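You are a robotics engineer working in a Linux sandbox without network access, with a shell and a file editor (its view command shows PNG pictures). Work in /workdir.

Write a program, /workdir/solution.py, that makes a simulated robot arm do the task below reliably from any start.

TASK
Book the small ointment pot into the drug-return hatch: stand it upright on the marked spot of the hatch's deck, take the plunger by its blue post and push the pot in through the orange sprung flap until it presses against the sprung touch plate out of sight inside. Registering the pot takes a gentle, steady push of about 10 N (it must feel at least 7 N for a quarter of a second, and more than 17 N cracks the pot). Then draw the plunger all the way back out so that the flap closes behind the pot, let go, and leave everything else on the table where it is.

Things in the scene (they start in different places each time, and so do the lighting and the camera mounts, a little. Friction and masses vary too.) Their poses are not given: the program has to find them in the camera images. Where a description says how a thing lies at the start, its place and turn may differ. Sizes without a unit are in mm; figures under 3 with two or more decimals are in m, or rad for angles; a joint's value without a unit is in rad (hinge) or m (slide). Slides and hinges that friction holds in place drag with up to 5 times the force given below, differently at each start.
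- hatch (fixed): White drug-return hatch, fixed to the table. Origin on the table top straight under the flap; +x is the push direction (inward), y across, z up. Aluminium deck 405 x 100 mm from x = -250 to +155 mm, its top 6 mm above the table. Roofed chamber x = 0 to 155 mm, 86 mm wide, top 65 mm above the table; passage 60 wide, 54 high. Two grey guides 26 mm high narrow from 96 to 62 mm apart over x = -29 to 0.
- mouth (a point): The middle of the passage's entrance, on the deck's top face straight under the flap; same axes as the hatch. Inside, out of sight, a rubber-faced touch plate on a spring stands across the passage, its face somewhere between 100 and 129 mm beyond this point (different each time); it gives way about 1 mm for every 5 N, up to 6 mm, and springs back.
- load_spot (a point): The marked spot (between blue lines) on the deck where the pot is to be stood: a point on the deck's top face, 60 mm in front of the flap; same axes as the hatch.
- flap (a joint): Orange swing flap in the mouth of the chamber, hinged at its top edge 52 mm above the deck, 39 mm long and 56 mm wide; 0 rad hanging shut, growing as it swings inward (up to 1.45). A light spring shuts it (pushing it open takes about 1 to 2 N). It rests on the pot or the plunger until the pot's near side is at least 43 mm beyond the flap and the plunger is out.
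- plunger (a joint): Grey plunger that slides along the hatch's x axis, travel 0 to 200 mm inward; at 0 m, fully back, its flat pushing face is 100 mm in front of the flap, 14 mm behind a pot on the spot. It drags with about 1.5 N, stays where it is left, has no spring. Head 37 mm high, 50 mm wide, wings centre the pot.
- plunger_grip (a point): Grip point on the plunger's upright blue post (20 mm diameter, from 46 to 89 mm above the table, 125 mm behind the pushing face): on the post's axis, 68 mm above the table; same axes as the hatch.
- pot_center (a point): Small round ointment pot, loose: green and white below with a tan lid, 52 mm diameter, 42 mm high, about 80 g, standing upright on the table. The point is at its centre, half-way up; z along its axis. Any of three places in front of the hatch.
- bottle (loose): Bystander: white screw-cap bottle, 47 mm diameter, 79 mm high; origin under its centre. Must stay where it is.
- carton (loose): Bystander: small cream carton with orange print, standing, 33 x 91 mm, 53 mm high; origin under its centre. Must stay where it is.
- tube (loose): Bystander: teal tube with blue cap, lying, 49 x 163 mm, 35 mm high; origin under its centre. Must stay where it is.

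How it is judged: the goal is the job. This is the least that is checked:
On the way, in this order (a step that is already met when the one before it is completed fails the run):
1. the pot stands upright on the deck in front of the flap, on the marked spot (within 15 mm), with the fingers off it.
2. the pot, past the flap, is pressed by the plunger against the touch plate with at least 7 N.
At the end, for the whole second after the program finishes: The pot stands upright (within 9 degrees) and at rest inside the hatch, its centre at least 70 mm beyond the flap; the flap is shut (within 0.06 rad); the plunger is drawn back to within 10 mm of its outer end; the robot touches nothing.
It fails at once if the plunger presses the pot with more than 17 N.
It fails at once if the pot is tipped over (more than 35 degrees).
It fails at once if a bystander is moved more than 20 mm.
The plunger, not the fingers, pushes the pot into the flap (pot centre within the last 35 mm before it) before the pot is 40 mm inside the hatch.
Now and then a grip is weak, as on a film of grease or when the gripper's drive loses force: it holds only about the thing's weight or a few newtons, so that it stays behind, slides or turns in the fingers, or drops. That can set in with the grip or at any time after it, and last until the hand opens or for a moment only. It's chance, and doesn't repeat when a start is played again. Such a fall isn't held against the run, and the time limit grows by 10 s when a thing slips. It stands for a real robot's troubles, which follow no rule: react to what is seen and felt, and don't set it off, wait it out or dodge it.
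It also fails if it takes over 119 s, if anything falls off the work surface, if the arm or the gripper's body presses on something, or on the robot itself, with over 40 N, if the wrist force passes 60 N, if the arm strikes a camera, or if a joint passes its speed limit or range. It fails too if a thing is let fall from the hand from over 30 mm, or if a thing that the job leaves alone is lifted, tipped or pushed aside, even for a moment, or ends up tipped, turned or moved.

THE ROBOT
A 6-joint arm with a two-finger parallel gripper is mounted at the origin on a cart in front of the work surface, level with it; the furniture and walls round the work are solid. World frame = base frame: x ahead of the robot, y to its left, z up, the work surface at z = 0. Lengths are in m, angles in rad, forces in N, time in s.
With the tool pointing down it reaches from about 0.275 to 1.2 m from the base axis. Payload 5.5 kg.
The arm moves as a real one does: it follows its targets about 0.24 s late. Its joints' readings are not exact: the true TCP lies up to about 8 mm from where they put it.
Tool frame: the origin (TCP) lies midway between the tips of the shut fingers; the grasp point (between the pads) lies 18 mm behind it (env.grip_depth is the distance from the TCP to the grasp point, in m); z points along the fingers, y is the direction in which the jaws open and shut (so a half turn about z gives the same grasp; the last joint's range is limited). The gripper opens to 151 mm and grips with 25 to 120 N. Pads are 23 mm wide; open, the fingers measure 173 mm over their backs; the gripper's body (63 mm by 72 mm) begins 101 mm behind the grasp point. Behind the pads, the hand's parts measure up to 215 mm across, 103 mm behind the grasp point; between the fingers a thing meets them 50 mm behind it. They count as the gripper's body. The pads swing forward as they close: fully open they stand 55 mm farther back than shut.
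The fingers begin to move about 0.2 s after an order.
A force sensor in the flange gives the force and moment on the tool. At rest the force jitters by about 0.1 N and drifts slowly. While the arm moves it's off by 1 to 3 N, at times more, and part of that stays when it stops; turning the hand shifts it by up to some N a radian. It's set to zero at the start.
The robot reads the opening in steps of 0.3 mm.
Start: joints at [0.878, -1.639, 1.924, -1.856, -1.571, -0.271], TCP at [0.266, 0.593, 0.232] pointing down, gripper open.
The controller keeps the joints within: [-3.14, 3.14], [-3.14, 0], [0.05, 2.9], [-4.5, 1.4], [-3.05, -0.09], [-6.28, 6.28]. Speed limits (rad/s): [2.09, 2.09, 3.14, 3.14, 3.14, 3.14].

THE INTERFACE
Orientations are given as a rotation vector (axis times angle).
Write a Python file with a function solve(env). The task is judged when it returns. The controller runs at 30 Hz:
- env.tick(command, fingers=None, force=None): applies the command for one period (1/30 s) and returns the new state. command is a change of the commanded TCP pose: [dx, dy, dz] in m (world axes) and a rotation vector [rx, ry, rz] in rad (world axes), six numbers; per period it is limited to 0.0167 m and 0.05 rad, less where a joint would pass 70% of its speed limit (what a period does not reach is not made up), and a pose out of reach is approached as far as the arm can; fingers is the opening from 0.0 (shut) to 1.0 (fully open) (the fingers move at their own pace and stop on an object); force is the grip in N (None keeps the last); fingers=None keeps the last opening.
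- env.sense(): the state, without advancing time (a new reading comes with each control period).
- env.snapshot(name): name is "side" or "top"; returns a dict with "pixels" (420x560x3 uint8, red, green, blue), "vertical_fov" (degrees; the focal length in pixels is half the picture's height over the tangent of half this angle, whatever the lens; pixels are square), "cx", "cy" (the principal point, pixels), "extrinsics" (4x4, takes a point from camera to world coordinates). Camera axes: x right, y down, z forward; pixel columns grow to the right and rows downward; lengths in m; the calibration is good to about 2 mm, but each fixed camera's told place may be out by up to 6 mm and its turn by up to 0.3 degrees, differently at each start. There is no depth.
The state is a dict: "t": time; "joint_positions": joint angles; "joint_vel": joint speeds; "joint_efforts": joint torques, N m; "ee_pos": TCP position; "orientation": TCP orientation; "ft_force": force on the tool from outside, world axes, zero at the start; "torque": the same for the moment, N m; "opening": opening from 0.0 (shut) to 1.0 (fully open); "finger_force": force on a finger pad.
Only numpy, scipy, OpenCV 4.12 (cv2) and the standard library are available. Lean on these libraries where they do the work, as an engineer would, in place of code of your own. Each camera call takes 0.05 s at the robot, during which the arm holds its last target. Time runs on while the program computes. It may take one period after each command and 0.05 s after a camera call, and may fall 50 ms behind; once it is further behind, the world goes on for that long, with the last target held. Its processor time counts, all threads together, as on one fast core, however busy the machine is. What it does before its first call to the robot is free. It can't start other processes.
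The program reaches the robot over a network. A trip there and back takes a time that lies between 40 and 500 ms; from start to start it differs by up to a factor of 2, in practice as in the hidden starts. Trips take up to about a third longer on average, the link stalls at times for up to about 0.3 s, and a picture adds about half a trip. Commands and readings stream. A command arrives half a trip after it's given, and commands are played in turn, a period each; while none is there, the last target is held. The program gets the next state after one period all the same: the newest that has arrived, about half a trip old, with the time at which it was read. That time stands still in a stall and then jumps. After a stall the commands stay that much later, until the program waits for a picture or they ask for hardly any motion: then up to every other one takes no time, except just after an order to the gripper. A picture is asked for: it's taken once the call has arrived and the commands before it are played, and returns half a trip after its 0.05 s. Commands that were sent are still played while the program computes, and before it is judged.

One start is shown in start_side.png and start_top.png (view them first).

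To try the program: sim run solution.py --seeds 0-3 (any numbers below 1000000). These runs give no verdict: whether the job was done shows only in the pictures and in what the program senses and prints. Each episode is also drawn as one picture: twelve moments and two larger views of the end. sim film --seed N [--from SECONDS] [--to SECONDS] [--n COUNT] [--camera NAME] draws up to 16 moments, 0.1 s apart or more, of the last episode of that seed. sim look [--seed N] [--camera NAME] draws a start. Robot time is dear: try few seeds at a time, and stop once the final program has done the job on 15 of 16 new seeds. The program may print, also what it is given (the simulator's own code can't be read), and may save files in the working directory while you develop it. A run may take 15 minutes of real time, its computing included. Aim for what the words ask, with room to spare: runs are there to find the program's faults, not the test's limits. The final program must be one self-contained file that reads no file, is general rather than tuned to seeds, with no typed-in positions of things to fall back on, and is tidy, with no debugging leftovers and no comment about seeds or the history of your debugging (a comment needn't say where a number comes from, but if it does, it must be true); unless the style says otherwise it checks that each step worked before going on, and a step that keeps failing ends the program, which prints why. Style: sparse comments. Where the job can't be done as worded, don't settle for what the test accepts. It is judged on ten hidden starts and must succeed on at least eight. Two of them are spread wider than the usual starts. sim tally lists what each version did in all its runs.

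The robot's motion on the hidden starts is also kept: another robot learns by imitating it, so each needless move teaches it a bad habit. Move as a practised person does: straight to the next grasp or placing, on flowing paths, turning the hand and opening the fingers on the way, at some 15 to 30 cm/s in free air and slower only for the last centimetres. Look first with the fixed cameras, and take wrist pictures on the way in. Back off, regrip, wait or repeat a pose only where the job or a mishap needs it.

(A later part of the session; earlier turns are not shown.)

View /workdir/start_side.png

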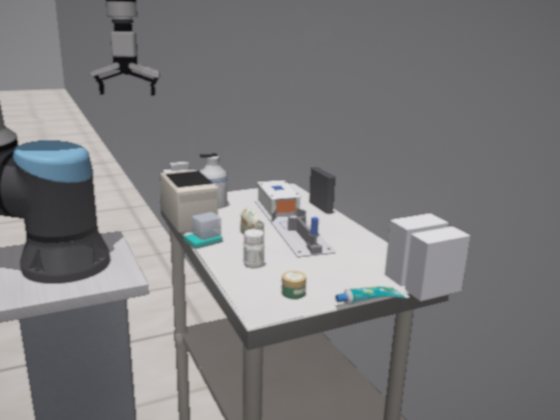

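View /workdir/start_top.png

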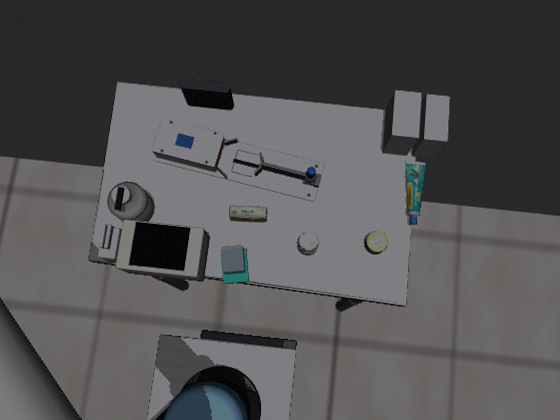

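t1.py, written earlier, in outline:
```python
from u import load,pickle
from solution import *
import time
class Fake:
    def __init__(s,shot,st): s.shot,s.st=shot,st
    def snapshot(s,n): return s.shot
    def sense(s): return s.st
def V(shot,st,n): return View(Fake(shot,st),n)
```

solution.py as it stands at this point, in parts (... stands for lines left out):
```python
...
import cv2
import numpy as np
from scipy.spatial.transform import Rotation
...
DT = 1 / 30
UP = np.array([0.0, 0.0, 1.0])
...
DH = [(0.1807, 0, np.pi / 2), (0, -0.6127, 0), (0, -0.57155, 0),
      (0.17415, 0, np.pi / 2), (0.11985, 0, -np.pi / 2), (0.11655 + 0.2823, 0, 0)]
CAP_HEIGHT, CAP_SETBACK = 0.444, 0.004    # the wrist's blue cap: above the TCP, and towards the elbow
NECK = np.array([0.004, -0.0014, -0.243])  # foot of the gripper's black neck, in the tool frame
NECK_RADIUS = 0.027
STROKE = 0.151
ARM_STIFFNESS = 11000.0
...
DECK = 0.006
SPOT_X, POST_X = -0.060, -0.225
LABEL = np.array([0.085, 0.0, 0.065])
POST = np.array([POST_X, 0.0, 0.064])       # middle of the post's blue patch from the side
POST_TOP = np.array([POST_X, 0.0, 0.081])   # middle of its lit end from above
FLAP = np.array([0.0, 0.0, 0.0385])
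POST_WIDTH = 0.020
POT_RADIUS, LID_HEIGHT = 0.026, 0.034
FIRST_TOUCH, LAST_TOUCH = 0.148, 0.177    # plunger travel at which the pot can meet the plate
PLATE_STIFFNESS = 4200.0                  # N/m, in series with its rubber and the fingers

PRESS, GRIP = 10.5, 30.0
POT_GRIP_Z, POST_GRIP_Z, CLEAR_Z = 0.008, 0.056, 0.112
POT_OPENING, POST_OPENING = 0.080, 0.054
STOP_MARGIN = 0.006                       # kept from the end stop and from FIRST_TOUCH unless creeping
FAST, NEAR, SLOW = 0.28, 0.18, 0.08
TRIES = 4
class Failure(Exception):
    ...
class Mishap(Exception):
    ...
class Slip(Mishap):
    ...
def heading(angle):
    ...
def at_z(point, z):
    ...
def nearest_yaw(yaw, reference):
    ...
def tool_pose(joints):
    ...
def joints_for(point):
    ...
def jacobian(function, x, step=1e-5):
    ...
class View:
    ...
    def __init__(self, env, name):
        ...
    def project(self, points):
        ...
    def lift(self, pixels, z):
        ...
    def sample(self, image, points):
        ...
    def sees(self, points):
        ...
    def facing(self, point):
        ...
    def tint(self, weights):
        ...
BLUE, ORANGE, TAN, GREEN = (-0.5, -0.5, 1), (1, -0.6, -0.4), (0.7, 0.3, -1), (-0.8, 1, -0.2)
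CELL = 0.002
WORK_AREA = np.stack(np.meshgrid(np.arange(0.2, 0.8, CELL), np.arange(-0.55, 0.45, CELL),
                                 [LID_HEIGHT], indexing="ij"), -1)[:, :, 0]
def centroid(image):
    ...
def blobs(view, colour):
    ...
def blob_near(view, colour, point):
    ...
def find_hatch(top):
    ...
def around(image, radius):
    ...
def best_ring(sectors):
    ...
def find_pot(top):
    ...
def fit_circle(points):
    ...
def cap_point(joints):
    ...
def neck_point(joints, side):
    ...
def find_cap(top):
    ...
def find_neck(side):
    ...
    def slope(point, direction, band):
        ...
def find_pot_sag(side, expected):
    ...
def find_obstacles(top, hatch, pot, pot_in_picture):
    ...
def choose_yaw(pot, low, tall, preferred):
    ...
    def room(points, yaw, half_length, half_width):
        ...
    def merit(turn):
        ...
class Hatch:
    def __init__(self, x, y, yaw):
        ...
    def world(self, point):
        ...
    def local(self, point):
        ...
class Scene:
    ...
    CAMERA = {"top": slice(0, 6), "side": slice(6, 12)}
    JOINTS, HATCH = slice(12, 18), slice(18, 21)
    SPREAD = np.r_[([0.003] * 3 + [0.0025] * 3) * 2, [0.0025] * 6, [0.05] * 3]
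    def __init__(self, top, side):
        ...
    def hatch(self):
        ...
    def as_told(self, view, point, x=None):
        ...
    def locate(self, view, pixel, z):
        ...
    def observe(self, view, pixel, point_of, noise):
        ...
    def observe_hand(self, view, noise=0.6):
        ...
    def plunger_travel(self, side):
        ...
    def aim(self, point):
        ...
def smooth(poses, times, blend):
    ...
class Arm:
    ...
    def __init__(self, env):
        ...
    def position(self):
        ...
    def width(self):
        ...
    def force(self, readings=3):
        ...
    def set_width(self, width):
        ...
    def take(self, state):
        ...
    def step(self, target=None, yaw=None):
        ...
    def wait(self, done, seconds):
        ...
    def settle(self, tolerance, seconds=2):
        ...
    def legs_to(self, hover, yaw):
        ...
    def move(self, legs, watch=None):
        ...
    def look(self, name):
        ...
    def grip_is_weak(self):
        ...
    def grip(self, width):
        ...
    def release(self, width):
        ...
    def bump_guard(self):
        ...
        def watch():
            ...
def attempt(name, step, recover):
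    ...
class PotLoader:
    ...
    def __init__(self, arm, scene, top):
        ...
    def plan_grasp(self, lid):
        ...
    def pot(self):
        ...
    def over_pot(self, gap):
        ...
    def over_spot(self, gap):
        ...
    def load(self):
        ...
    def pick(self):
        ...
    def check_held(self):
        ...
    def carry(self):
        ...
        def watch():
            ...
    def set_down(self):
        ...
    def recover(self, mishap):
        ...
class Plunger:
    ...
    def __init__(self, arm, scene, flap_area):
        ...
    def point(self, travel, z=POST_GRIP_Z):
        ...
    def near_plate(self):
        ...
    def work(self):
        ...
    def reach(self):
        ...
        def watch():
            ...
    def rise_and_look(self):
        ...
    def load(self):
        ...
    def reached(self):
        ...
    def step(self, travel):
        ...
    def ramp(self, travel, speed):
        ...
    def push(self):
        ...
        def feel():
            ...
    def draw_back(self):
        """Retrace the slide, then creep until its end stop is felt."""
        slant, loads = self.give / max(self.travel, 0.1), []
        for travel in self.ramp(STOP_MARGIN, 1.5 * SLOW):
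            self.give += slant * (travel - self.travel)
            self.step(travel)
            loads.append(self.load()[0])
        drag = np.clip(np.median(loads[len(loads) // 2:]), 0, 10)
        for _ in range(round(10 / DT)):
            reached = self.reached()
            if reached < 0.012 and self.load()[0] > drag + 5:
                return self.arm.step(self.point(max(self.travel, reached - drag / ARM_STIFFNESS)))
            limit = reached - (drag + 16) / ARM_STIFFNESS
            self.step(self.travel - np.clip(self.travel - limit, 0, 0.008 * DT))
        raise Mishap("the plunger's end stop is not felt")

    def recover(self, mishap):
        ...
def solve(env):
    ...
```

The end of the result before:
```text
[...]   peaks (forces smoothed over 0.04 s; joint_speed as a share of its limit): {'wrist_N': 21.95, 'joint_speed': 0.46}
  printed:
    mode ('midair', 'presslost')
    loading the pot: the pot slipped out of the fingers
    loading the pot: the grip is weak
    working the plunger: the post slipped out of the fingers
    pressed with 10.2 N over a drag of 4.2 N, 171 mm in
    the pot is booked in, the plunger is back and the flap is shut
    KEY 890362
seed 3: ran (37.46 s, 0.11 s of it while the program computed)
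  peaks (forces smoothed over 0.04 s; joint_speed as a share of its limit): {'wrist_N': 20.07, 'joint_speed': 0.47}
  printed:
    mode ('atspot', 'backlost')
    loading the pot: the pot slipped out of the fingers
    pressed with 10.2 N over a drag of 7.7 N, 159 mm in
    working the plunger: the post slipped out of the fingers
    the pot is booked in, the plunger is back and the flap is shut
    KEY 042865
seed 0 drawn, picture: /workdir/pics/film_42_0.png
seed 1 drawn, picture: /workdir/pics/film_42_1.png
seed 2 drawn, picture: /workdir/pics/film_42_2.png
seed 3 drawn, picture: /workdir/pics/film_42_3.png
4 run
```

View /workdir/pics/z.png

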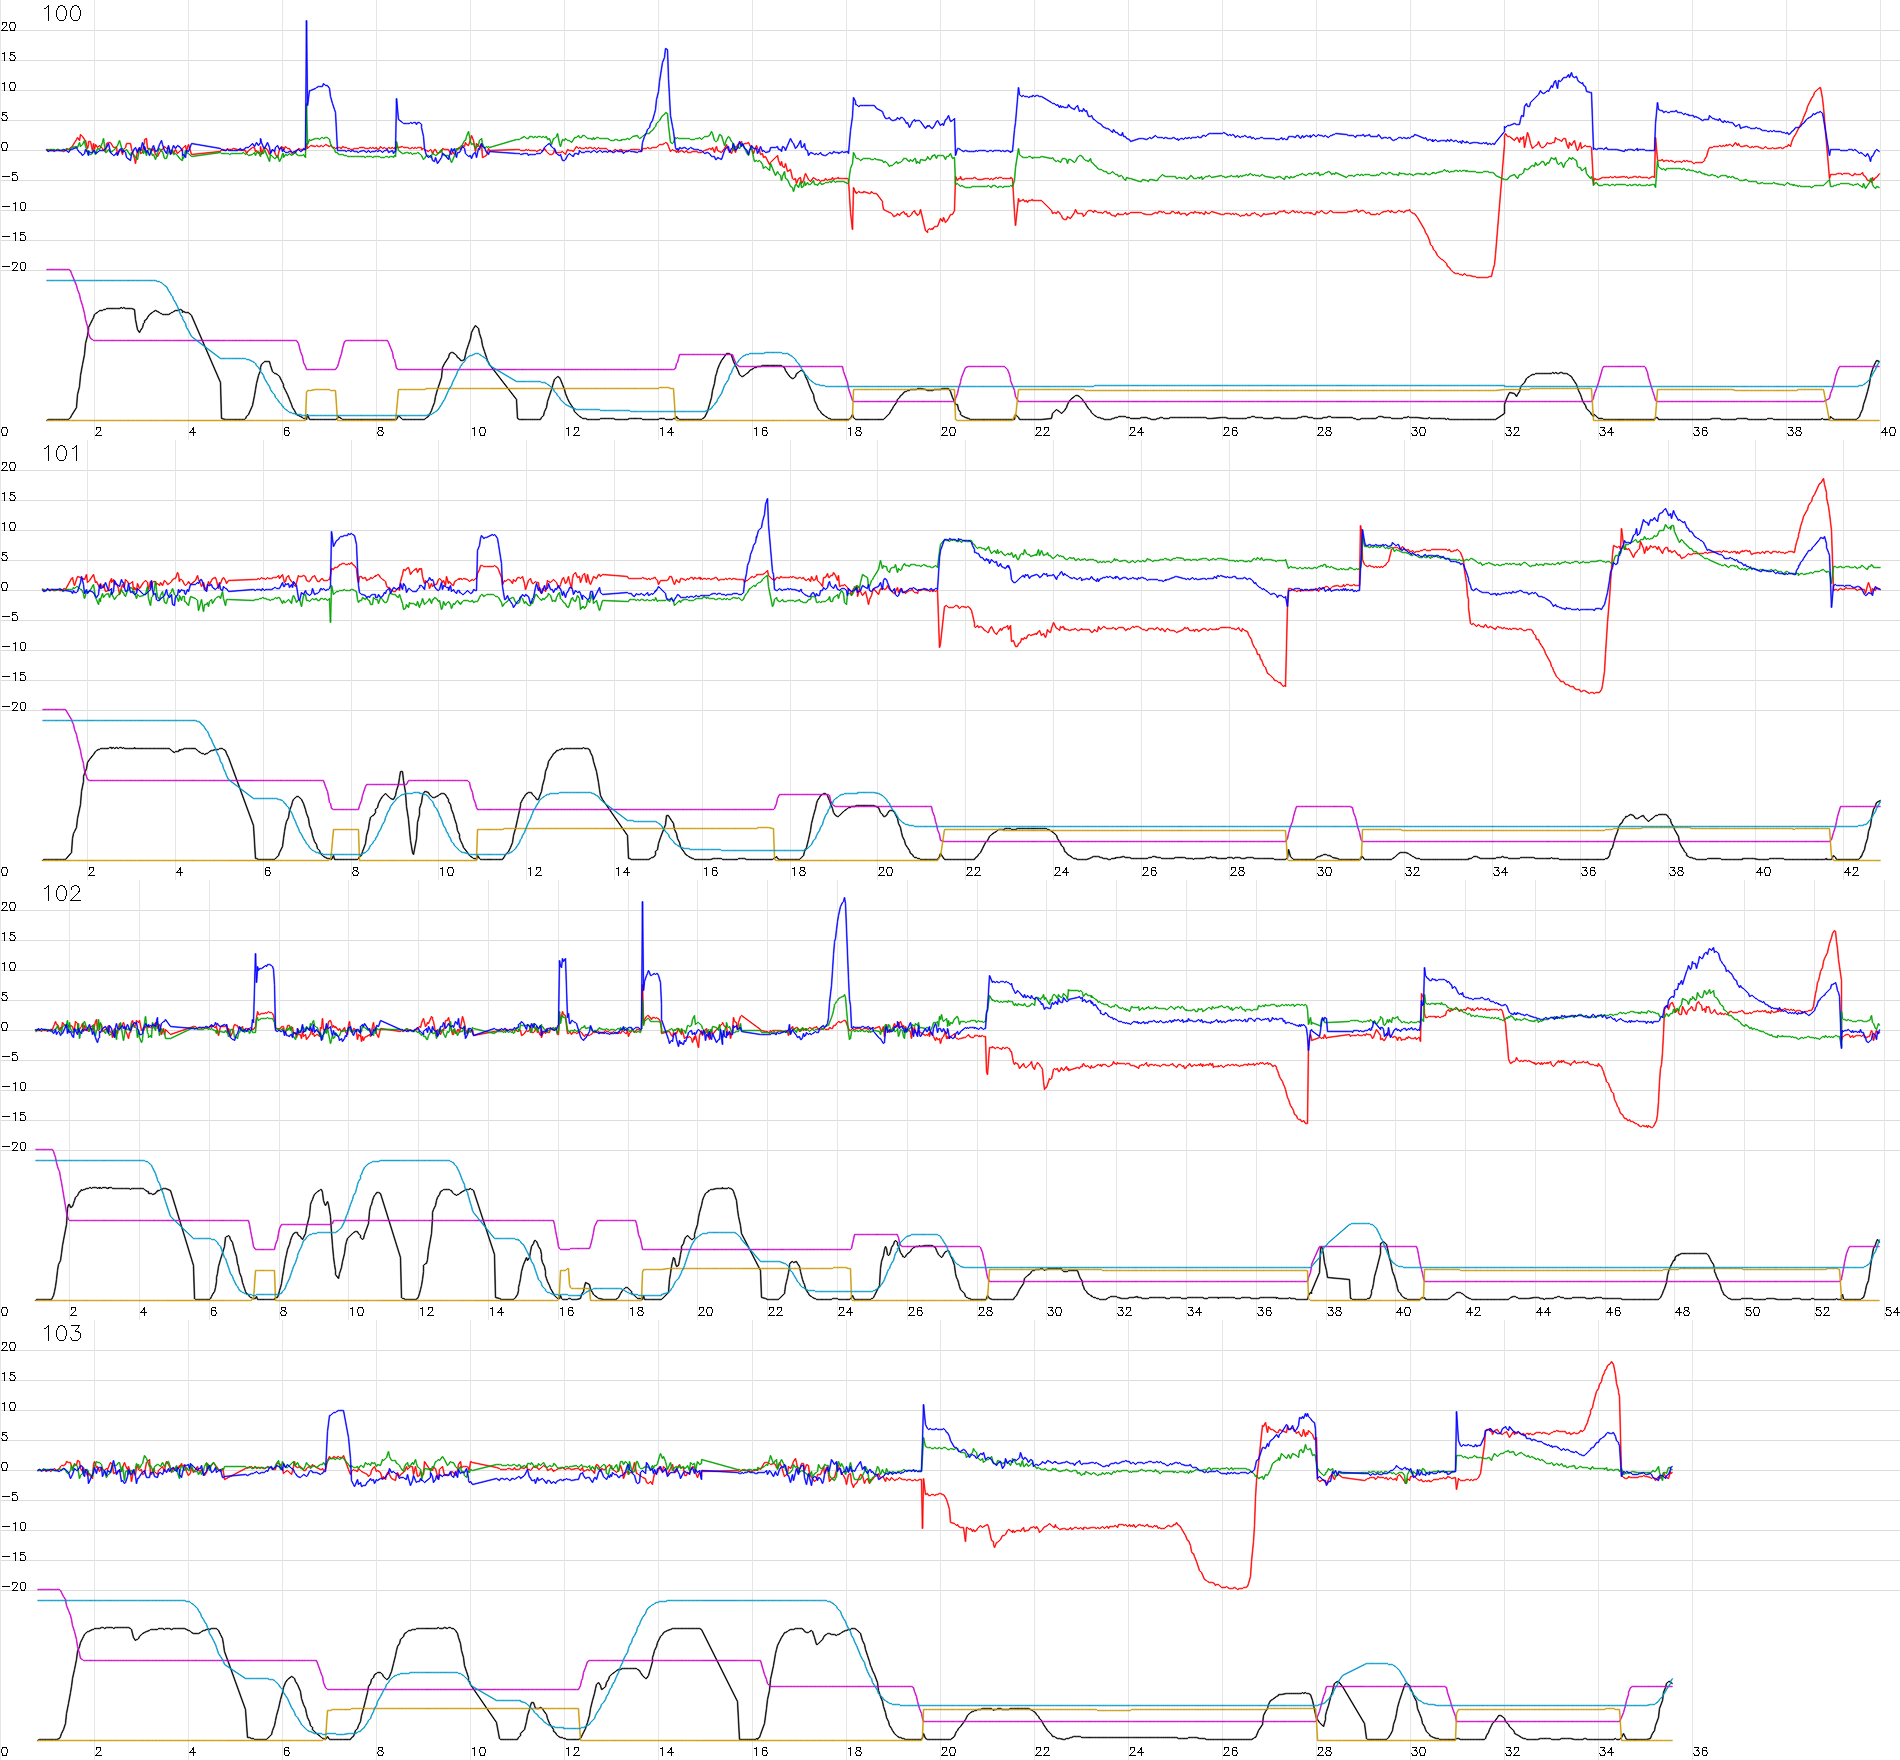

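```bash
cd /workdir; python3 - <<'E'
s=open('solution.py').read()
def rep(a,b):
    global s
    assert s.count(a)==1,(a,s.count(a)); s=s.replace(a,b)
rep("        slant, loads = self.give / max(self.travel, 0.1), []\n","        loads = []\n")
rep("            self.give += slant * (travel - self.travel)\n","")
rep("# N/m, in series with its rubber and the fingers","# N/m as felt at the hand, erring on the stiff side")
open('solution.py','w').write(s)
E
cat > stress.py <<'E'
from t1 import *
rng=np.random.default_rng(0)
def P(shot,g,h):
    s=dict(shot);s['pixels']=np.clip(shot['pixels']*np.array(g)+h+rng.normal(0,2,shot['pixels'].shape),0,255).astype(np.uint8);return s
for name,g,h in (('dark',[.55]*3,0),('bright',[1.5]*3,0),('haze',[.75]*3,30),('warm',[1.1,1,.85],0),('cold',[.88,1,1.13],0),('green',[.93,1.07,.93],0)):
    e=[]
    for s in range(16):
        d=load(s);R=[]
        for sh in (lambda x:x,lambda x:P(x,g,h)):
            try:
                top=V(sh(d['top']),d['s'],'top');side=V(sh(d['side']),d['s'],'side');sc=Scene(top,side)
                R.append(np.r_[top.lift(find_pot(top),.034)[:2],sc.told_hatch.world(POST)[:2],sc.aim(sc.hatch.world(POST))[:2],sc.plunger_travel(side)])
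            except Exception as x: print(name,s,repr(x))
        if len(R)==2:e.append(abs(R[0]-R[1])*1000)
    print(name,np.max(e,0))
E
python3 stress.py; cat solution.py; awk 'length>110' solution.py
```

```text
dark [0.53 0.45 0.25 0.17 0.36 0.29 0.  ]
bright [0.23 0.27 0.05 0.06 0.3  0.22 1.  ]
haze [1.1  0.8  0.89 0.18 0.65 0.46 0.  ]
warm [0.4  0.45 0.44 0.41 5.23 4.83 2.  ]
cold 3 Failure("the plunger's post is not in the side picture")
cold 4 Failure("the plunger's post is not in the side picture")
cold 5 Failure('the hatch is not in the top picture')
cold 6 Failure("the plunger's post is not in the side picture")
cold 8 Failure("the plunger's post is not in the side picture")
cold 11 Failure("the plunger's post is not in the side picture")
cold 14 Failure("the plunger's post is not in the side picture")
cold [  0.34   0.37  68.46 463.27  65.08 462.12   1.  ]
green [0.35 0.5  0.16 0.21 0.29 0.19 0.  ]
"""Stand the ointment pot on the hatch's deck and book it in with the plunger."""
import cv2
import numpy as np
from scipy.spatial.transform import Rotation

cv2.setNumThreads(1)

DT = 1 / 30
UP = np.array([0.0, 0.0, 1.0])

# Arm and hand.
DH = [(0.1807, 0, np.pi / 2), (0, -0.6127, 0), (0, -0.57155, 0),
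      (0.17415, 0, np.pi / 2), (0.11985, 0, -np.pi / 2), (0.11655 + 0.2823, 0, 0)]
CAP_HEIGHT, CAP_SETBACK = 0.444, 0.004    # the wrist's blue cap: above the TCP, and towards the elbow
NECK = np.array([0.004, -0.0014, -0.243])  # foot of the gripper's black neck, in the tool frame
NECK_RADIUS = 0.027
STROKE = 0.151
ARM_STIFFNESS = 11000.0

# Hatch, in its own frame, and pot.
DECK = 0.006
SPOT_X, POST_X = -0.060, -0.225
LABEL = np.array([0.085, 0.0, 0.065])
POST = np.array([POST_X, 0.0, 0.064])       # middle of the post's blue patch from the side
POST_TOP = np.array([POST_X, 0.0, 0.081])   # middle of its lit end from above
FLAP = np.array([0.0, 0.0, 0.0385])
POST_WIDTH = 0.020
POT_RADIUS, LID_HEIGHT = 0.026, 0.034
FIRST_TOUCH, LAST_TOUCH = 0.148, 0.177    # plunger travel at which the pot can meet the plate
PLATE_STIFFNESS = 4200.0                  # N/m as felt at the hand, erring on the stiff side

PRESS, GRIP = 10.5, 30.0
POT_GRIP_Z, POST_GRIP_Z, CLEAR_Z = 0.008, 0.056, 0.112
POT_OPENING, POST_OPENING = 0.080, 0.054
STOP_MARGIN = 0.006                       # kept from the end stop and from FIRST_TOUCH unless creeping
FAST, NEAR, SLOW = 0.28, 0.18, 0.08
TRIES = 4


class Failure(Exception):
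    """The job can't go on."""


class Mishap(Exception):
    """A step went wrong and may be tried again."""


class Slip(Mishap):
    """The grip gave way, and the thing is still where the fingers took or had it."""


def heading(angle):
    return np.array([np.cos(angle), np.sin(angle), 0.0])


def at_z(point, z):
    return np.array([point[0], point[1], z])


def nearest_yaw(yaw, reference):
    return reference + (yaw - reference + np.pi / 2) % np.pi - np.pi / 2


def tool_pose(joints):
    pose = np.diag([-1.0, -1.0, 1.0, 1.0])
    for angle, (d, a, twist) in zip(joints, DH):
        c, s, ct, st = np.cos(angle), np.sin(angle), np.cos(twist), np.sin(twist)
        pose = pose @ [[c, -s * ct, s * st, a * c], [s, c * ct, -c * st, a * s],
                       [0, st, ct, d], [0, 0, 0, 1]]
    return pose


def joints_for(point):
    """Joints that put the TCP at point, tool down and elbow up; the last one is left at 0."""
    (base, _, _), (_, upper, _), (_, fore, _), (side, _, _), (wrist, _, _), (tool, _, _) = DH
    reach = np.sqrt(point[0] ** 2 + point[1] ** 2 - side ** 2)
    r, z = reach - wrist, point[2] + tool - base
    elbow = np.arccos((r * r + z * z - upper ** 2 - fore ** 2) / (2 * upper * fore))
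    lift = -np.arctan2(z, r) - np.arctan2(-fore * np.sin(elbow), -upper - fore * np.cos(elbow))
    pan = np.arctan2(point[1], point[0]) - np.arctan2(side, reach)
    return np.array([pan, lift, elbow, -np.pi / 2 - lift - elbow, -np.pi / 2, 0.0])


def jacobian(function, x, step=1e-5):
    base = function(x)
    return base, np.array([(function(x + step * e) - base) / step for e in np.eye(len(x))]).T


# ---------------------------------------------------------------- vision

class View:
    """One picture with its camera's told calibration."""

    def __init__(self, env, name):
        shot = env.snapshot(name)
        self.name = name
        self.joints = np.array(env.sense()["joint_positions"])
        self.rgb = shot["pixels"].astype(np.float32)
        self.focal = len(self.rgb) / 2 / np.tan(np.radians(shot["vertical_fov"]) / 2)
        self.centre = np.array([shot["cx"], shot["cy"]])
        pose = np.asarray(shot["extrinsics"])
        self.turn, self.eye = pose[:3, :3], pose[:3, 3]

    def project(self, points):
        local = (points - self.eye) @ self.turn
        return local[..., :2] / local[..., 2:] * self.focal + self.centre

    def lift(self, pixels, z):
        flat = (np.asarray(pixels) - self.centre) / self.focal
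        rays = np.concatenate([flat, np.ones_like(flat[..., :1])], -1) @ self.turn.T
        return self.eye + rays * (z - self.eye[2]) / rays[..., 2:]

    def sample(self, image, points):
        uv = self.project(points).astype(np.float32)
        return cv2.remap(image, uv[..., 0], uv[..., 1], cv2.INTER_LINEAR,
                         borderMode=cv2.BORDER_REPLICATE)

    def sees(self, points):
        uv = self.project(points)
        return np.all((uv > 0) & (uv < np.array(self.rgb.shape[1::-1]) - 1))

    def facing(self, point):
        """Level unit vectors from point: towards the camera, and to the picture's right."""
        towards = at_z(self.eye - point, 0)
        towards /= np.linalg.norm(towards)
        return towards, np.cross(UP, towards)

    def tint(self, weights):
        """A colour contrast that depends little on brightness."""
        return self.rgb @ np.float32(weights) / (self.rgb @ np.float32([1 / 3] * 3) + 15)


BLUE, ORANGE, TAN, GREEN = (-0.5, -0.5, 1), (1, -0.6, -0.4), (0.7, 0.3, -1), (-0.8, 1, -0.2)
CELL = 0.002
WORK_AREA = np.stack(np.meshgrid(np.arange(0.2, 0.8, CELL), np.arange(-0.55, 0.45, CELL),
                                 [LID_HEIGHT], indexing="ij"), -1)[:, :, 0]


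def centroid(image):
    """Sub-pixel centre of the part of image that is near 1 rather than 0."""
    m = cv2.moments(np.clip(2.5 * image - 0.75, 0, 1))
    return np.array([m["m10"], m["m01"]]) / m["m00"]


def blobs(view, colour):
    """Area and centre of each small patch of that colour."""
    image = view.tint(colour)
    count, labels, stats, _ = cv2.connectedComponentsWithStats((image > 0.22).astype(np.uint8))
    found = []
    for i in range(1, count):
        x, y, w, h, area = stats[i]
        if 25 <= area <= 600:
            x0, y0 = max(x - 3, 0), max(y - 3, 0)
            box = np.s_[y0:y + h + 3, x0:x + w + 3]
            core = labels[box] == i
            near = cv2.dilate(core.astype(np.uint8), np.ones((5, 5), np.uint8))
            found.append((area, centroid(near * image[box] / np.median(image[box][core])) + [x0, y0]))
    return found


def blob_near(view, colour, point):
    """Area and pixel of the largest patch of that colour near point, or (0, None)."""
    pixel = view.project(point)
    near = [b for b in blobs(view, colour) if np.linalg.norm(b[1] - pixel) < 12]
    return max(near, key=lambda b: b[0], default=(0, None))


def find_hatch(top):
    """Pixels of the roof's blue label and of the blue post's top, told by their size and spacing."""
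    span = LABEL[0] - POST_X
    patches = blobs(top, BLUE)
    pairs = [(abs(np.linalg.norm(top.lift(label, LABEL[2]) - top.lift(post, POST[2])) - span)
              + 1e-4 * (abs(a - 195) + abs(b - 95)), label, post)
             for a, label in patches for b, post in patches if a > b]
    misfit, label, post = min(pairs, key=lambda p: p[0], default=(1, None, None))
    if misfit > 0.025:
        raise Failure("the hatch is not in the top picture")
    # Haze can hide the post's shaded side, so only its lit end is used.
    patch = cv2.getRectSubPix(top.rgb, (21, 21), tuple(np.round(post)))
    lit = patch @ np.float32(BLUE) * patch[..., 2]
    return label, np.round(post) - 10 + centroid(lit / np.percentile(lit, 95))


def around(image, radius):
    """For each cell of a map, the values on a circle round it."""
    steps = [np.round(heading(a)[:2] * radius / CELL).astype(int) for a in np.arange(16) * np.pi / 8]
    return np.array([np.roll(image, -step, (0, 1)) for step in steps])


def best_ring(sectors):
    """Cell and score of the best ring, each ring judged by its weaker sectors."""
    score = cv2.GaussianBlur(np.minimum(sectors, sectors.mean(0)).mean(0), (0, 0), 1)
    cell = np.unravel_index(score.argmax(), score.shape)
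    return cell, score[cell]


def find_pot(top):
    """Pixel of the middle of the pot's tan lid, or None."""
    tan = top.tint(TAN)
    plan = top.sample(tan, WORK_AREA)
    plan = np.clip(plan - np.median(plan), 0, 0.25)
    cell, score = best_ring(around(plan, 0.021) - around(plan, 0.032))
    if score < 0.09:
        return None
    spokes = np.array([heading(a) for a in np.arange(48) * np.pi / 24])
    radii = np.arange(0.019, 0.034, 0.0005)
    profiles = top.sample(tan, WORK_AREA[cell] + spokes[:, None] * radii[:, None])
    rim = radii[2:-2][np.argmax(profiles[:, :-4] - profiles[:, 4:], 1)]
    centre, _ = fit_circle((WORK_AREA[cell] + spokes * rim[:, None])[:, :2])
    return top.project(at_z(centre, LID_HEIGHT))


def fit_circle(points):
    terms = np.c_[2 * points, np.ones(len(points))]
    keep = np.ones(len(points), bool)
    for _ in range(4):
        x, y, c = np.linalg.lstsq(terms[keep], (points[keep] ** 2).sum(1), rcond=None)[0]
        radius = np.sqrt(c + x * x + y * y)
        misfit = abs(np.linalg.norm(points - [x, y], axis=1) - radius)
        keep = misfit <= 2.5 * np.median(misfit)
    return np.array([x, y]), radius


def cap_point(joints):
    tool = tool_pose(joints)
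    return tool[:3, 3] - CAP_HEIGHT * tool[:3, 2] - CAP_SETBACK * heading(joints[0])


def neck_point(joints, side):
    tool = tool_pose(joints)
    foot = tool[:3, 3] + tool[:3, :3] @ NECK
    return foot + NECK_RADIUS * side.facing(foot)[0]


def find_cap(top):
    """Pixel of the middle of the wrist's round blue cap, or None."""
    guess = cap_point(top.joints)
    spokes = np.array([heading(a) for a in np.arange(72) * np.pi / 36])
    spokes = spokes[[top.sees(guess + 0.06 * s) for s in spokes]]
    if len(spokes) < 36:
        return None
    radii = np.arange(0.025, 0.065, 0.0005)
    profiles = top.sample(top.tint((-1, 0, 1)), guess + spokes[:, None] * radii[:, None])
    rim = radii[2:-2][np.argmax(profiles[:, :-4] - profiles[:, 4:], 1)]
    centre, radius = fit_circle((guess + spokes * rim[:, None])[:, :2])
    return top.project(at_z(centre, guess[2])) if 0.041 < radius < 0.049 else None


def find_neck(side):
    """Pixel of the front of the foot of the gripper's black neck, or None."""
    guess = neck_point(side.joints, side)
    right = side.facing(guess)[1]
    if not side.sees(guess + 0.022 * UP):
        return None
    grey = side.rgb.mean(2)
    steps = np.arange(-40, 41) * 0.0005

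    def slope(point, direction, band):
        line = point + steps[:, None] * direction
        return np.gradient(cv2.GaussianBlur(side.sample(grey, line + band[:, None]).mean(0)[None],
                                            (0, 0), 3)[0])

    band = np.linspace(-1, 1, 9)[:, None]
    rise = -slope(guess, UP, band * 0.012 * right)
    foot = guess + steps[rise.argmax()] * UP
    flanks = [slope(foot + 0.013 * UP + sign * NECK_RADIUS * right, right, band * 0.004 * UP) * sign
              for sign in (-1, 1)]
    middle = np.argmax(np.prod(np.maximum(flanks, 0), 0))
    if min(rise.max(), flanks[0][middle], flanks[1][middle]) < 1.0:
        return None
    return side.project(foot + steps[middle] * right)


def find_pot_sag(side, expected):
    """How far below the expected centre of its base the pot's green foot is seen, or None."""
    towards, right = side.facing(expected)
    drops = np.arange(-0.016, 0.040, 0.0005)
    band = np.linspace(-0.006, 0.012, 9)[:, None, None] * right
    front = expected + POT_RADIUS * towards + band - drops[:, None] * UP
    tint = side.sample(side.tint(GREEN), front).mean(0)
    if tint.max() < 0.12:
        return None
    lowest = np.flatnonzero(tint > tint.max() / 2)[-1]
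    green = side.sample(side.rgb @ np.float32(GREEN), front).mean(0)
    fall = -np.gradient(np.maximum(green, -green.max()))
    return drops[np.argmax(fall * (abs(drops - drops[lowest]) < 0.004))]


def find_obstacles(top, hatch, pot, pot_in_picture):
    """Points of low things and of tall things round pot, all by the told calibration."""
    grid = WORK_AREA[np.ix_(abs(WORK_AREA[:, 0, 0] - pot[0]) < 0.16,
                            abs(WORK_AREA[0, :, 1] - pot[1]) < 0.16)]
    distance = np.linalg.norm(grid - pot_in_picture, axis=2)
    plan = cv2.GaussianBlur(top.sample(top.rgb, grid), (0, 0), 0.7)
    ratio = plan / np.median(plan[np.linalg.norm(grid - pot, axis=2) < 0.07], 0)
    bright = ratio.mean(2)
    red, green, blue = cv2.split(ratio)
    thing = (np.ptp(ratio, axis=2) > 0.25 * bright) | (green - blue > 0.05 + 2 * np.maximum(red - green, 0))
    thing = cv2.morphologyEx(thing.astype(np.uint8), cv2.MORPH_OPEN, np.ones((3, 3), np.uint8))
    thing = cv2.morphologyEx(thing, cv2.MORPH_CLOSE, np.ones((7, 7), np.uint8)) > 0
    x, y, _ = np.moveaxis(hatch.local(grid), 2, 0)
    thing |= (abs(x - 0.063) < 0.092) & (abs(y) < 0.048)
    thing |= (abs(x + 0.170) < 0.080) & (abs(y) < 0.015)
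    thing |= (abs(x + 0.100) < 0.008) & (abs(y) < 0.025)
    tall = np.hypot(x - POST_X, y) < POST_WIDTH / 2

    # The bottle is a plain white disc that differs from the table only by its outline.
    edges = np.hypot(*np.gradient(bright)) * (distance > 0.032)
    edges = np.minimum(cv2.dilate(edges, np.ones((3, 3), np.uint8)), 0.03)
    white = (bright > 0.88) & ~thing & ((abs(y) > 0.05) | (x < -0.25))
    white = cv2.erode(white.astype(np.uint8), np.ones((9, 9), np.uint8))
    cell, score = best_ring(around(edges, 0.022) * white)
    if score > 0.014:
        tall |= np.linalg.norm(grid - grid[cell], axis=2) < 0.026
    return grid[thing & (distance > 0.036)], grid[tall]


def choose_yaw(pot, low, tall, preferred):
    """The jaw direction nearest the preferred one that leaves the open fingers room."""
    def room(points, yaw, half_length, half_width):
        offsets = abs((points - pot) @ np.array([heading(yaw), heading(yaw + np.pi / 2)]).T)
        beyond = offsets - [half_length, half_width]
        gaps = np.linalg.norm(np.maximum(beyond, 0), axis=1) + np.minimum(beyond.max(1), 0)
        return gaps.min(initial=0.018)

    def merit(turn):
        yaw = preferred + turn
        return min(room(low, yaw, 0.054, 0.013), room(tall, yaw, 0.072, 0.028)) - 0.004 * abs(turn)

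    return preferred + max(np.radians(np.arange(-90, 90, 5)), key=merit)


# ---------------------------------------------------------------- registration

class Hatch:
    def __init__(self, x, y, yaw):
        self.origin, self.yaw = np.array([x, y, 0.0]), yaw
        self.axis = heading(yaw)
        self.axes = np.array([self.axis, heading(yaw + np.pi / 2), UP])
< truncated lines 353-463 >
...min(width / STROKE, 1.0)

    def take(self, state):
        if state["t"] != self.state["t"]:
            self.forces.append(np.array(state["ft_force"]))
        self.state = state

    def step(self, target=None, yaw=None):
        target = self.target if target is None else target
        yaw = self.yaw if yaw is None else yaw
        self.take(self.env.tick(np.r_[target - self.target, 0, 0, yaw - self.yaw], self.fingers, GRIP))
        self.target, self.yaw = np.array(target), yaw

    def wait(self, done, seconds):
        for _ in range(round(seconds / DT)):
            if done():
                return True
            self.step()
        return done()

    def settle(self, tolerance, seconds=2):
        self.wait(lambda: np.linalg.norm(self.position - self.target) < tolerance, seconds)

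    def legs_to(self, hover, yaw):
        """Legs to a point above the work: straight up and across, or across and slanting down."""
        way = at_z(hover - self.target, 0)
        drop = self.target[2] - hover[2]
        if drop <= 0:
            return [(at_z(self.target, hover[2]), self.yaw, NEAR), (hover, yaw, FAST)]
        level = max(1 - 1.2 * drop / (np.linalg.norm(way) + 1e-6), 0)
        return [(self.target + level * way, self.yaw + level * (yaw - self.yaw), FAST), (hover, yaw, FAST)]

    def move(self, legs, watch=None):
        """Run through legs of (point, yaw, speed) without stopping."""
        poses, times = [np.r_[self.target, self.yaw]], [0.0]
        for point, yaw, speed in legs:
            change = np.r_[point, yaw] - poses[-1]
            times.append(times[-1] + max(np.linalg.norm(change[:3]) / speed, abs(change[3]) / 1.35, DT))
            poses.append(poses[-1] + change)
        for pose in smooth(poses, times, 0.45):
            self.step(pose[:3], pose[3])
            if watch:
                watch()

    def look(self, name):
        self.settle(0.001, 0.2)
        view = View(self.env, name)
        self.take(self.env.sense())
        return view

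    def grip_is_weak(self):
        return self.state["finger_force"] < GRIP / 2

    def grip(self, width):
        """Shut the fingers on a thing of about that width; returns the width felt."""
        self.set_width(0)
        self.wait(lambda: self.width < width + 0.003, 2.5)
        self.wait(lambda: not self.grip_is_weak(), 0.4)
        if abs(self.width - width) > 0.006:
            raise Mishap(f"the fingers shut to {self.width * 1000:.0f} mm, not {width * 1000:.0f} mm")
        if self.grip_is_weak():
            raise Slip("the grip is weak")
        return self.width

    def release(self, width):
        enough = min(self.width + 0.006, width - 0.002)
        self.set_width(width)
        if not self.wait(lambda: self.width > enough, 2.5):
            raise Failure("the fingers don't open")

    def bump_guard(self):
        rest = self.force()

        def watch():
            if np.linalg.norm(self.force() - rest) > 15:
                self.step(self.target + 0.015 * UP)
                raise Mishap("the hand met something")
        return watch


# ---------------------------------------------------------------- the job

def attempt(name, step, recover):
    for tries_left in reversed(range(TRIES)):
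        try:
            return step()
        except Mishap as mishap:
            print(f"{name}: {mishap}")
            if not tries_left:
                raise Failure(f"{name} failed {TRIES} times") from None
            recover(mishap)


class PotLoader:
    """Takes the pot from the table and stands it on the spot."""

    def __init__(self, arm, scene, top):
        self.arm, self.scene = arm, scene
        self.home = arm.target
        self.first_top, self.first_lid = top, find_pot(top)
        if self.first_lid is None:
            raise Failure("no upright pot is in the top picture")
        self.across = nearest_yaw(scene.hatch.yaw + np.pi / 2, arm.yaw)
        self.plan_grasp(self.first_lid)

    def plan_grasp(self, lid):
        top, hatch = self.first_top, self.scene.told_hatch
        seen = top.lift(lid, LID_HEIGHT)
        x, y, _ = hatch.local(seen)
        self.lid, self.cap_seen = lid, False
        self.base = DECK if -0.25 < x < 0 and abs(y) < 0.05 else 0.0
        obstacles = find_obstacles(top, hatch, seen, top.lift(self.first_lid, LID_HEIGHT))
        self.yaw = choose_yaw(seen, *obstacles, self.across)

    def pot(self):
        return at_z(self.scene.locate(self.first_top, self.lid, self.base + LID_HEIGHT), self.base)

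    def over_pot(self, gap):
        return self.scene.aim(self.pot() + (POT_GRIP_Z + gap) * UP)

    def over_spot(self, gap):
        return self.scene.aim(self.scene.hatch.world([SPOT_X, 0, DECK + POT_GRIP_Z + gap]))

    def load(self):
        if np.linalg.norm(self.scene.hatch.local(self.pot())[:2] - [SPOT_X, 0]) < 0.007:
            return
        self.pick()
        self.carry()
        self.set_down()

    def pick(self):
        arm, yaw = self.arm, self.yaw
        arm.set_width(POT_OPENING)
        legs = arm.legs_to(at_z(self.over_pot(0), min(arm.target[2], CLEAR_Z - 0.010)), yaw)
        if not self.cap_seen:
            arm.move(legs)
            self.scene.observe_hand(arm.look("top"))
            legs, self.cap_seen = [], True
        legs += [(self.over_pot(gap), yaw, NEAR) for gap in (0.060, 0.015)
                 if self.over_pot(gap)[2] < arm.target[2]]
        arm.move(legs + [(self.over_pot(0), yaw, SLOW)], arm.bump_guard())
        self.held = arm.grip(2 * POT_RADIUS)

    def check_held(self):
        if self.arm.width < self.held - 0.006:
            raise Mishap("the pot slipped out of the fingers")

    def carry(self):
        arm, start = self.arm, self.arm.target

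        def watch():
            # Low over the table the pot can only have stayed where it stood.
            if arm.grip_is_weak() and np.linalg.norm(arm.target - start) < 0.022:
                raise Slip("the grip is weak")
            if arm.width < self.held - 0.006 and np.linalg.norm(arm.position - start) < 0.058:
                raise Slip("the pot stayed behind")
            self.check_held()

        legs = arm.legs_to(at_z(self.over_spot(0), CLEAR_Z), self.across)
        arm.move(legs + [(self.over_spot(0.050), self.across, NEAR)], watch)

    def set_down(self):
        arm, scene = self.arm, self.scene
        side = arm.look("side")
        self.check_held()
        scene.observe_hand(side)
        tcp = tool_pose(side.joints + scene.x[scene.JOINTS])[:3, 3]
        sag = find_pot_sag(side, scene.as_told(side, tcp - POT_GRIP_Z * UP))
        gap = 0.030 if sag is None else max(0.003, sag + 0.002)

        rest = arm.force(1)[2]
        arm.move([(self.over_spot(gap + 0.012), self.across, NEAR), (self.over_spot(gap), self.across, SLOW)],
                 self.check_held)
        floor = self.over_spot(-0.008)[2]
        for _ in range(round(25 / DT)):
            lead = arm.position[2] - arm.target[2]
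            if arm.force(2)[2] - rest > (3 if lead < 0.003 else 10):
                arm.step(arm.target + np.clip(lead, 0, 0.004) * UP)
                return arm.release(0.066)
            if arm.position[2] < floor:
                break
            arm.step(arm.target - np.clip(0.0014 - lead, 0, 0.006 * DT) * UP)
            self.check_held()
        raise Mishap("the pot did not meet the deck")

    def recover(self, mishap):
        arm = self.arm
        lost_at = arm.position
        arm.release(POT_OPENING)
        if isinstance(mishap, Slip):
            return
        # The arm hides the table from the top camera: swing it aside to find the pot again.
        bearing = max(np.arctan2(p[1], p[0]) for p in (lost_at, self.pot())) + 0.65
        for vantage in (at_z(0.55 * heading(bearing), self.home[2]), self.home):
            arm.move(arm.legs_to(vantage, arm.yaw))
            lid = find_pot(arm.look("top"))
            if lid is not None:
                return self.plan_grasp(lid)
        raise Failure("the pot is no longer seen standing upright")


class Plunger:
    """Works the plunger, jaws along the slide so that the pads bear the push squarely."""

    def __init__(self, arm, scene, flap_area):
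        self.arm, self.scene, self.flap_area = arm, scene, flap_area
        self.hatch = scene.hatch
        self.yaw = nearest_yaw(self.hatch.yaw, arm.yaw - np.pi / 2)
        self.travel = STOP_MARGIN           # where the hand is told to be, as plunger travel
        self.give = np.zeros(3)             # how far it has yielded, sideways and up, to the slide
        self.at_post = self.pushed = self.registered = False

    def point(self, travel, z=POST_GRIP_Z):
        return self.scene.aim(self.hatch.world([POST_X + travel, 0, z])) + self.give

    def near_plate(self):
        return self.travel > FIRST_TOUCH - 0.016

    def work(self):
        arm = self.arm
        if not self.at_post:
            self.reach()
        self.rest = arm.force(2)
        self.held = arm.grip(POST_WIDTH)
        if not self.pushed:
            self.registered = self.push()
            self.pushed = True
        self.draw_back()
        arm.release(POST_OPENING)
        side = self.rise_and_look()
        if self.scene.plunger_travel(side) > 0.007:
            raise Mishap("the plunger is not back")
        if not self.registered:
            raise Failure("the pot could not be pressed against the touch plate")
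        if blob_near(side, ORANGE, self.hatch.world(FLAP))[0] < 0.6 * self.flap_area:
            raise Failure("the flap is not seen shut")

    def reach(self):
        arm, yaw = self.arm, self.yaw
        bump = arm.bump_guard()

        def watch():
            if arm.target[2] > 0.085:
                arm.set_width(POST_OPENING)
            bump()

        legs = arm.legs_to(self.point(self.travel, CLEAR_Z), yaw)
        arm.move(legs + [(self.point(self.travel, 0.070), yaw, NEAR), (self.point(self.travel), yaw, SLOW)],
                 watch)
        arm.settle(0.004)
        self.at_post = True

    def rise_and_look(self):
        self.at_post = False
        self.arm.move([(at_z(self.arm.target, CLEAR_Z + 0.015), self.arm.yaw, NEAR)])
        return self.arm.look("side")

    def load(self):
        """The force on the hand since it took the post, in the hatch's axes."""
        return self.hatch.axes @ (self.arm.force(2) - self.rest)

    def reached(self):
        return self.travel + (self.arm.position - self.arm.target) @ self.hatch.axis

    def step(self, travel):
        arm = self.arm
        strain = self.load() * [0, 1, 1]
        self.give += (strain - np.clip(strain, -2, 2)) @ self.hatch.axes * 4e-5 * DT
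        self.travel = travel
        arm.step(self.point(travel))
        if arm.width < self.held - 0.004:
            raise Mishap("the post slipped out of the fingers")
        if arm.grip_is_weak() or arm.width > self.held + 0.002:
            raise Slip("the grip is weak")

    def ramp(self, travel, speed):
        return smooth([[self.travel], [travel]], [0, abs(travel - self.travel) / speed + DT], 0.6)[:, 0]

    def push(self):
        """Push the pot in and press it on the plate; returns whether it was pressed."""
        arm = self.arm
        if self.near_plate():               # a run-up, to feel the drag before the plate
            for travel in self.ramp(self.travel - 0.008, SLOW):
                self.step(travel)
            arm.settle(0.0015)
        start, trace = self.travel, []

        def feel():
            reached, load = self.reached(), -self.load()[0]
            if reached > start + 0.0015:
                trace.append((reached, load))
            return reached, load

        for travel in self.ramp(max(start, FIRST_TOUCH - STOP_MARGIN), SLOW):
            self.step(travel)
            if feel()[1] > 20:
                return False

        # Readings come late, so the target never leads the last of them by more than gives PRESS.
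        nudge, pressed_since = 0.0, None
        for _ in range(round(35 / DT)):
            reached, load = feel()
            if reached > LAST_TOUCH + 0.015:
                break
            drag = np.median([f for s, f in trace if 0.004 < reached - s < 0.009] or [load])
            press = load - drag if reached > FIRST_TOUCH - 0.010 else 0.0
            if press < PRESS - 1.5:
                pressed_since = None
                nudge += 0.0002 * DT * (press > 5)
            elif pressed_since is None:
                pressed_since = arm.state["t"]
            elif arm.state["t"] - pressed_since > 0.3:
                print(f"pressed with {press:.1f} N over a drag of {drag:.1f} N, {reached * 1000:.0f} mm in")
                return True
            limit = reached + (PRESS - press) / PLATE_STIFFNESS + (drag + PRESS) / ARM_STIFFNESS + nudge
            slowest = -0.002 if press > PRESS + 2 else 0.0
            self.step(self.travel + np.clip((limit - self.travel) / DT, slowest, 0.012) * DT)
        return False

    def draw_back(self):
        """Retrace the slide, then creep until its end stop is felt."""
        loads = []
        for travel in self.ramp(STOP_MARGIN, 1.5 * SLOW):
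            self.step(travel)
            loads.append(self.load()[0])
        drag = np.clip(np.median(loads[len(loads) // 2:]), 0, 10)
        for _ in range(round(10 / DT)):
            reached = self.reached()
            if reached < 0.012 and self.load()[0] > drag + 5:
                return self.arm.step(self.point(max(self.travel, reached - drag / ARM_STIFFNESS)))
            limit = reached - (drag + 16) / ARM_STIFFNESS
            self.step(self.travel - np.clip(self.travel - limit, 0, 0.008 * DT))
        raise Mishap("the plunger's end stop is not felt")

    def recover(self, mishap):
        arm = self.arm
        arm.release(np.clip(arm.width + 0.012, POST_OPENING, STROKE))
        if not isinstance(mishap, Slip):
            self.travel = self.scene.plunger_travel(self.rise_and_look()) + 0.002
        # Shutting fingers shift the post: never against the plate or the end stop.
        self.travel = max(self.travel - 0.005 * self.near_plate(), STOP_MARGIN)
        if self.at_post:
            arm.move([(self.point(self.travel), self.yaw, SLOW)])
            arm.settle(0.002)


def solve(env):
    arm = Arm(env)
    try:
        top, side = View(env, "top"), View(env, "side")
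        scene = Scene(top, side)
        flap_area, _ = blob_near(side, ORANGE, scene.hatch.world(FLAP))
        loader = PotLoader(arm, scene, top)
        attempt("loading the pot", loader.load, loader.recover)
        plunger = Plunger(arm, scene, flap_area)
        attempt("working the plunger", plunger.work, plunger.recover)
        print("the pot is booked in, the plunger is back and the flap is shut")
    except Failure as failure:
        print(f"stopped: {failure}")
            self.observe(view, find_neck(view), lambda x: neck_point(view.joints + x[self.JOINTS], view), noise)
```

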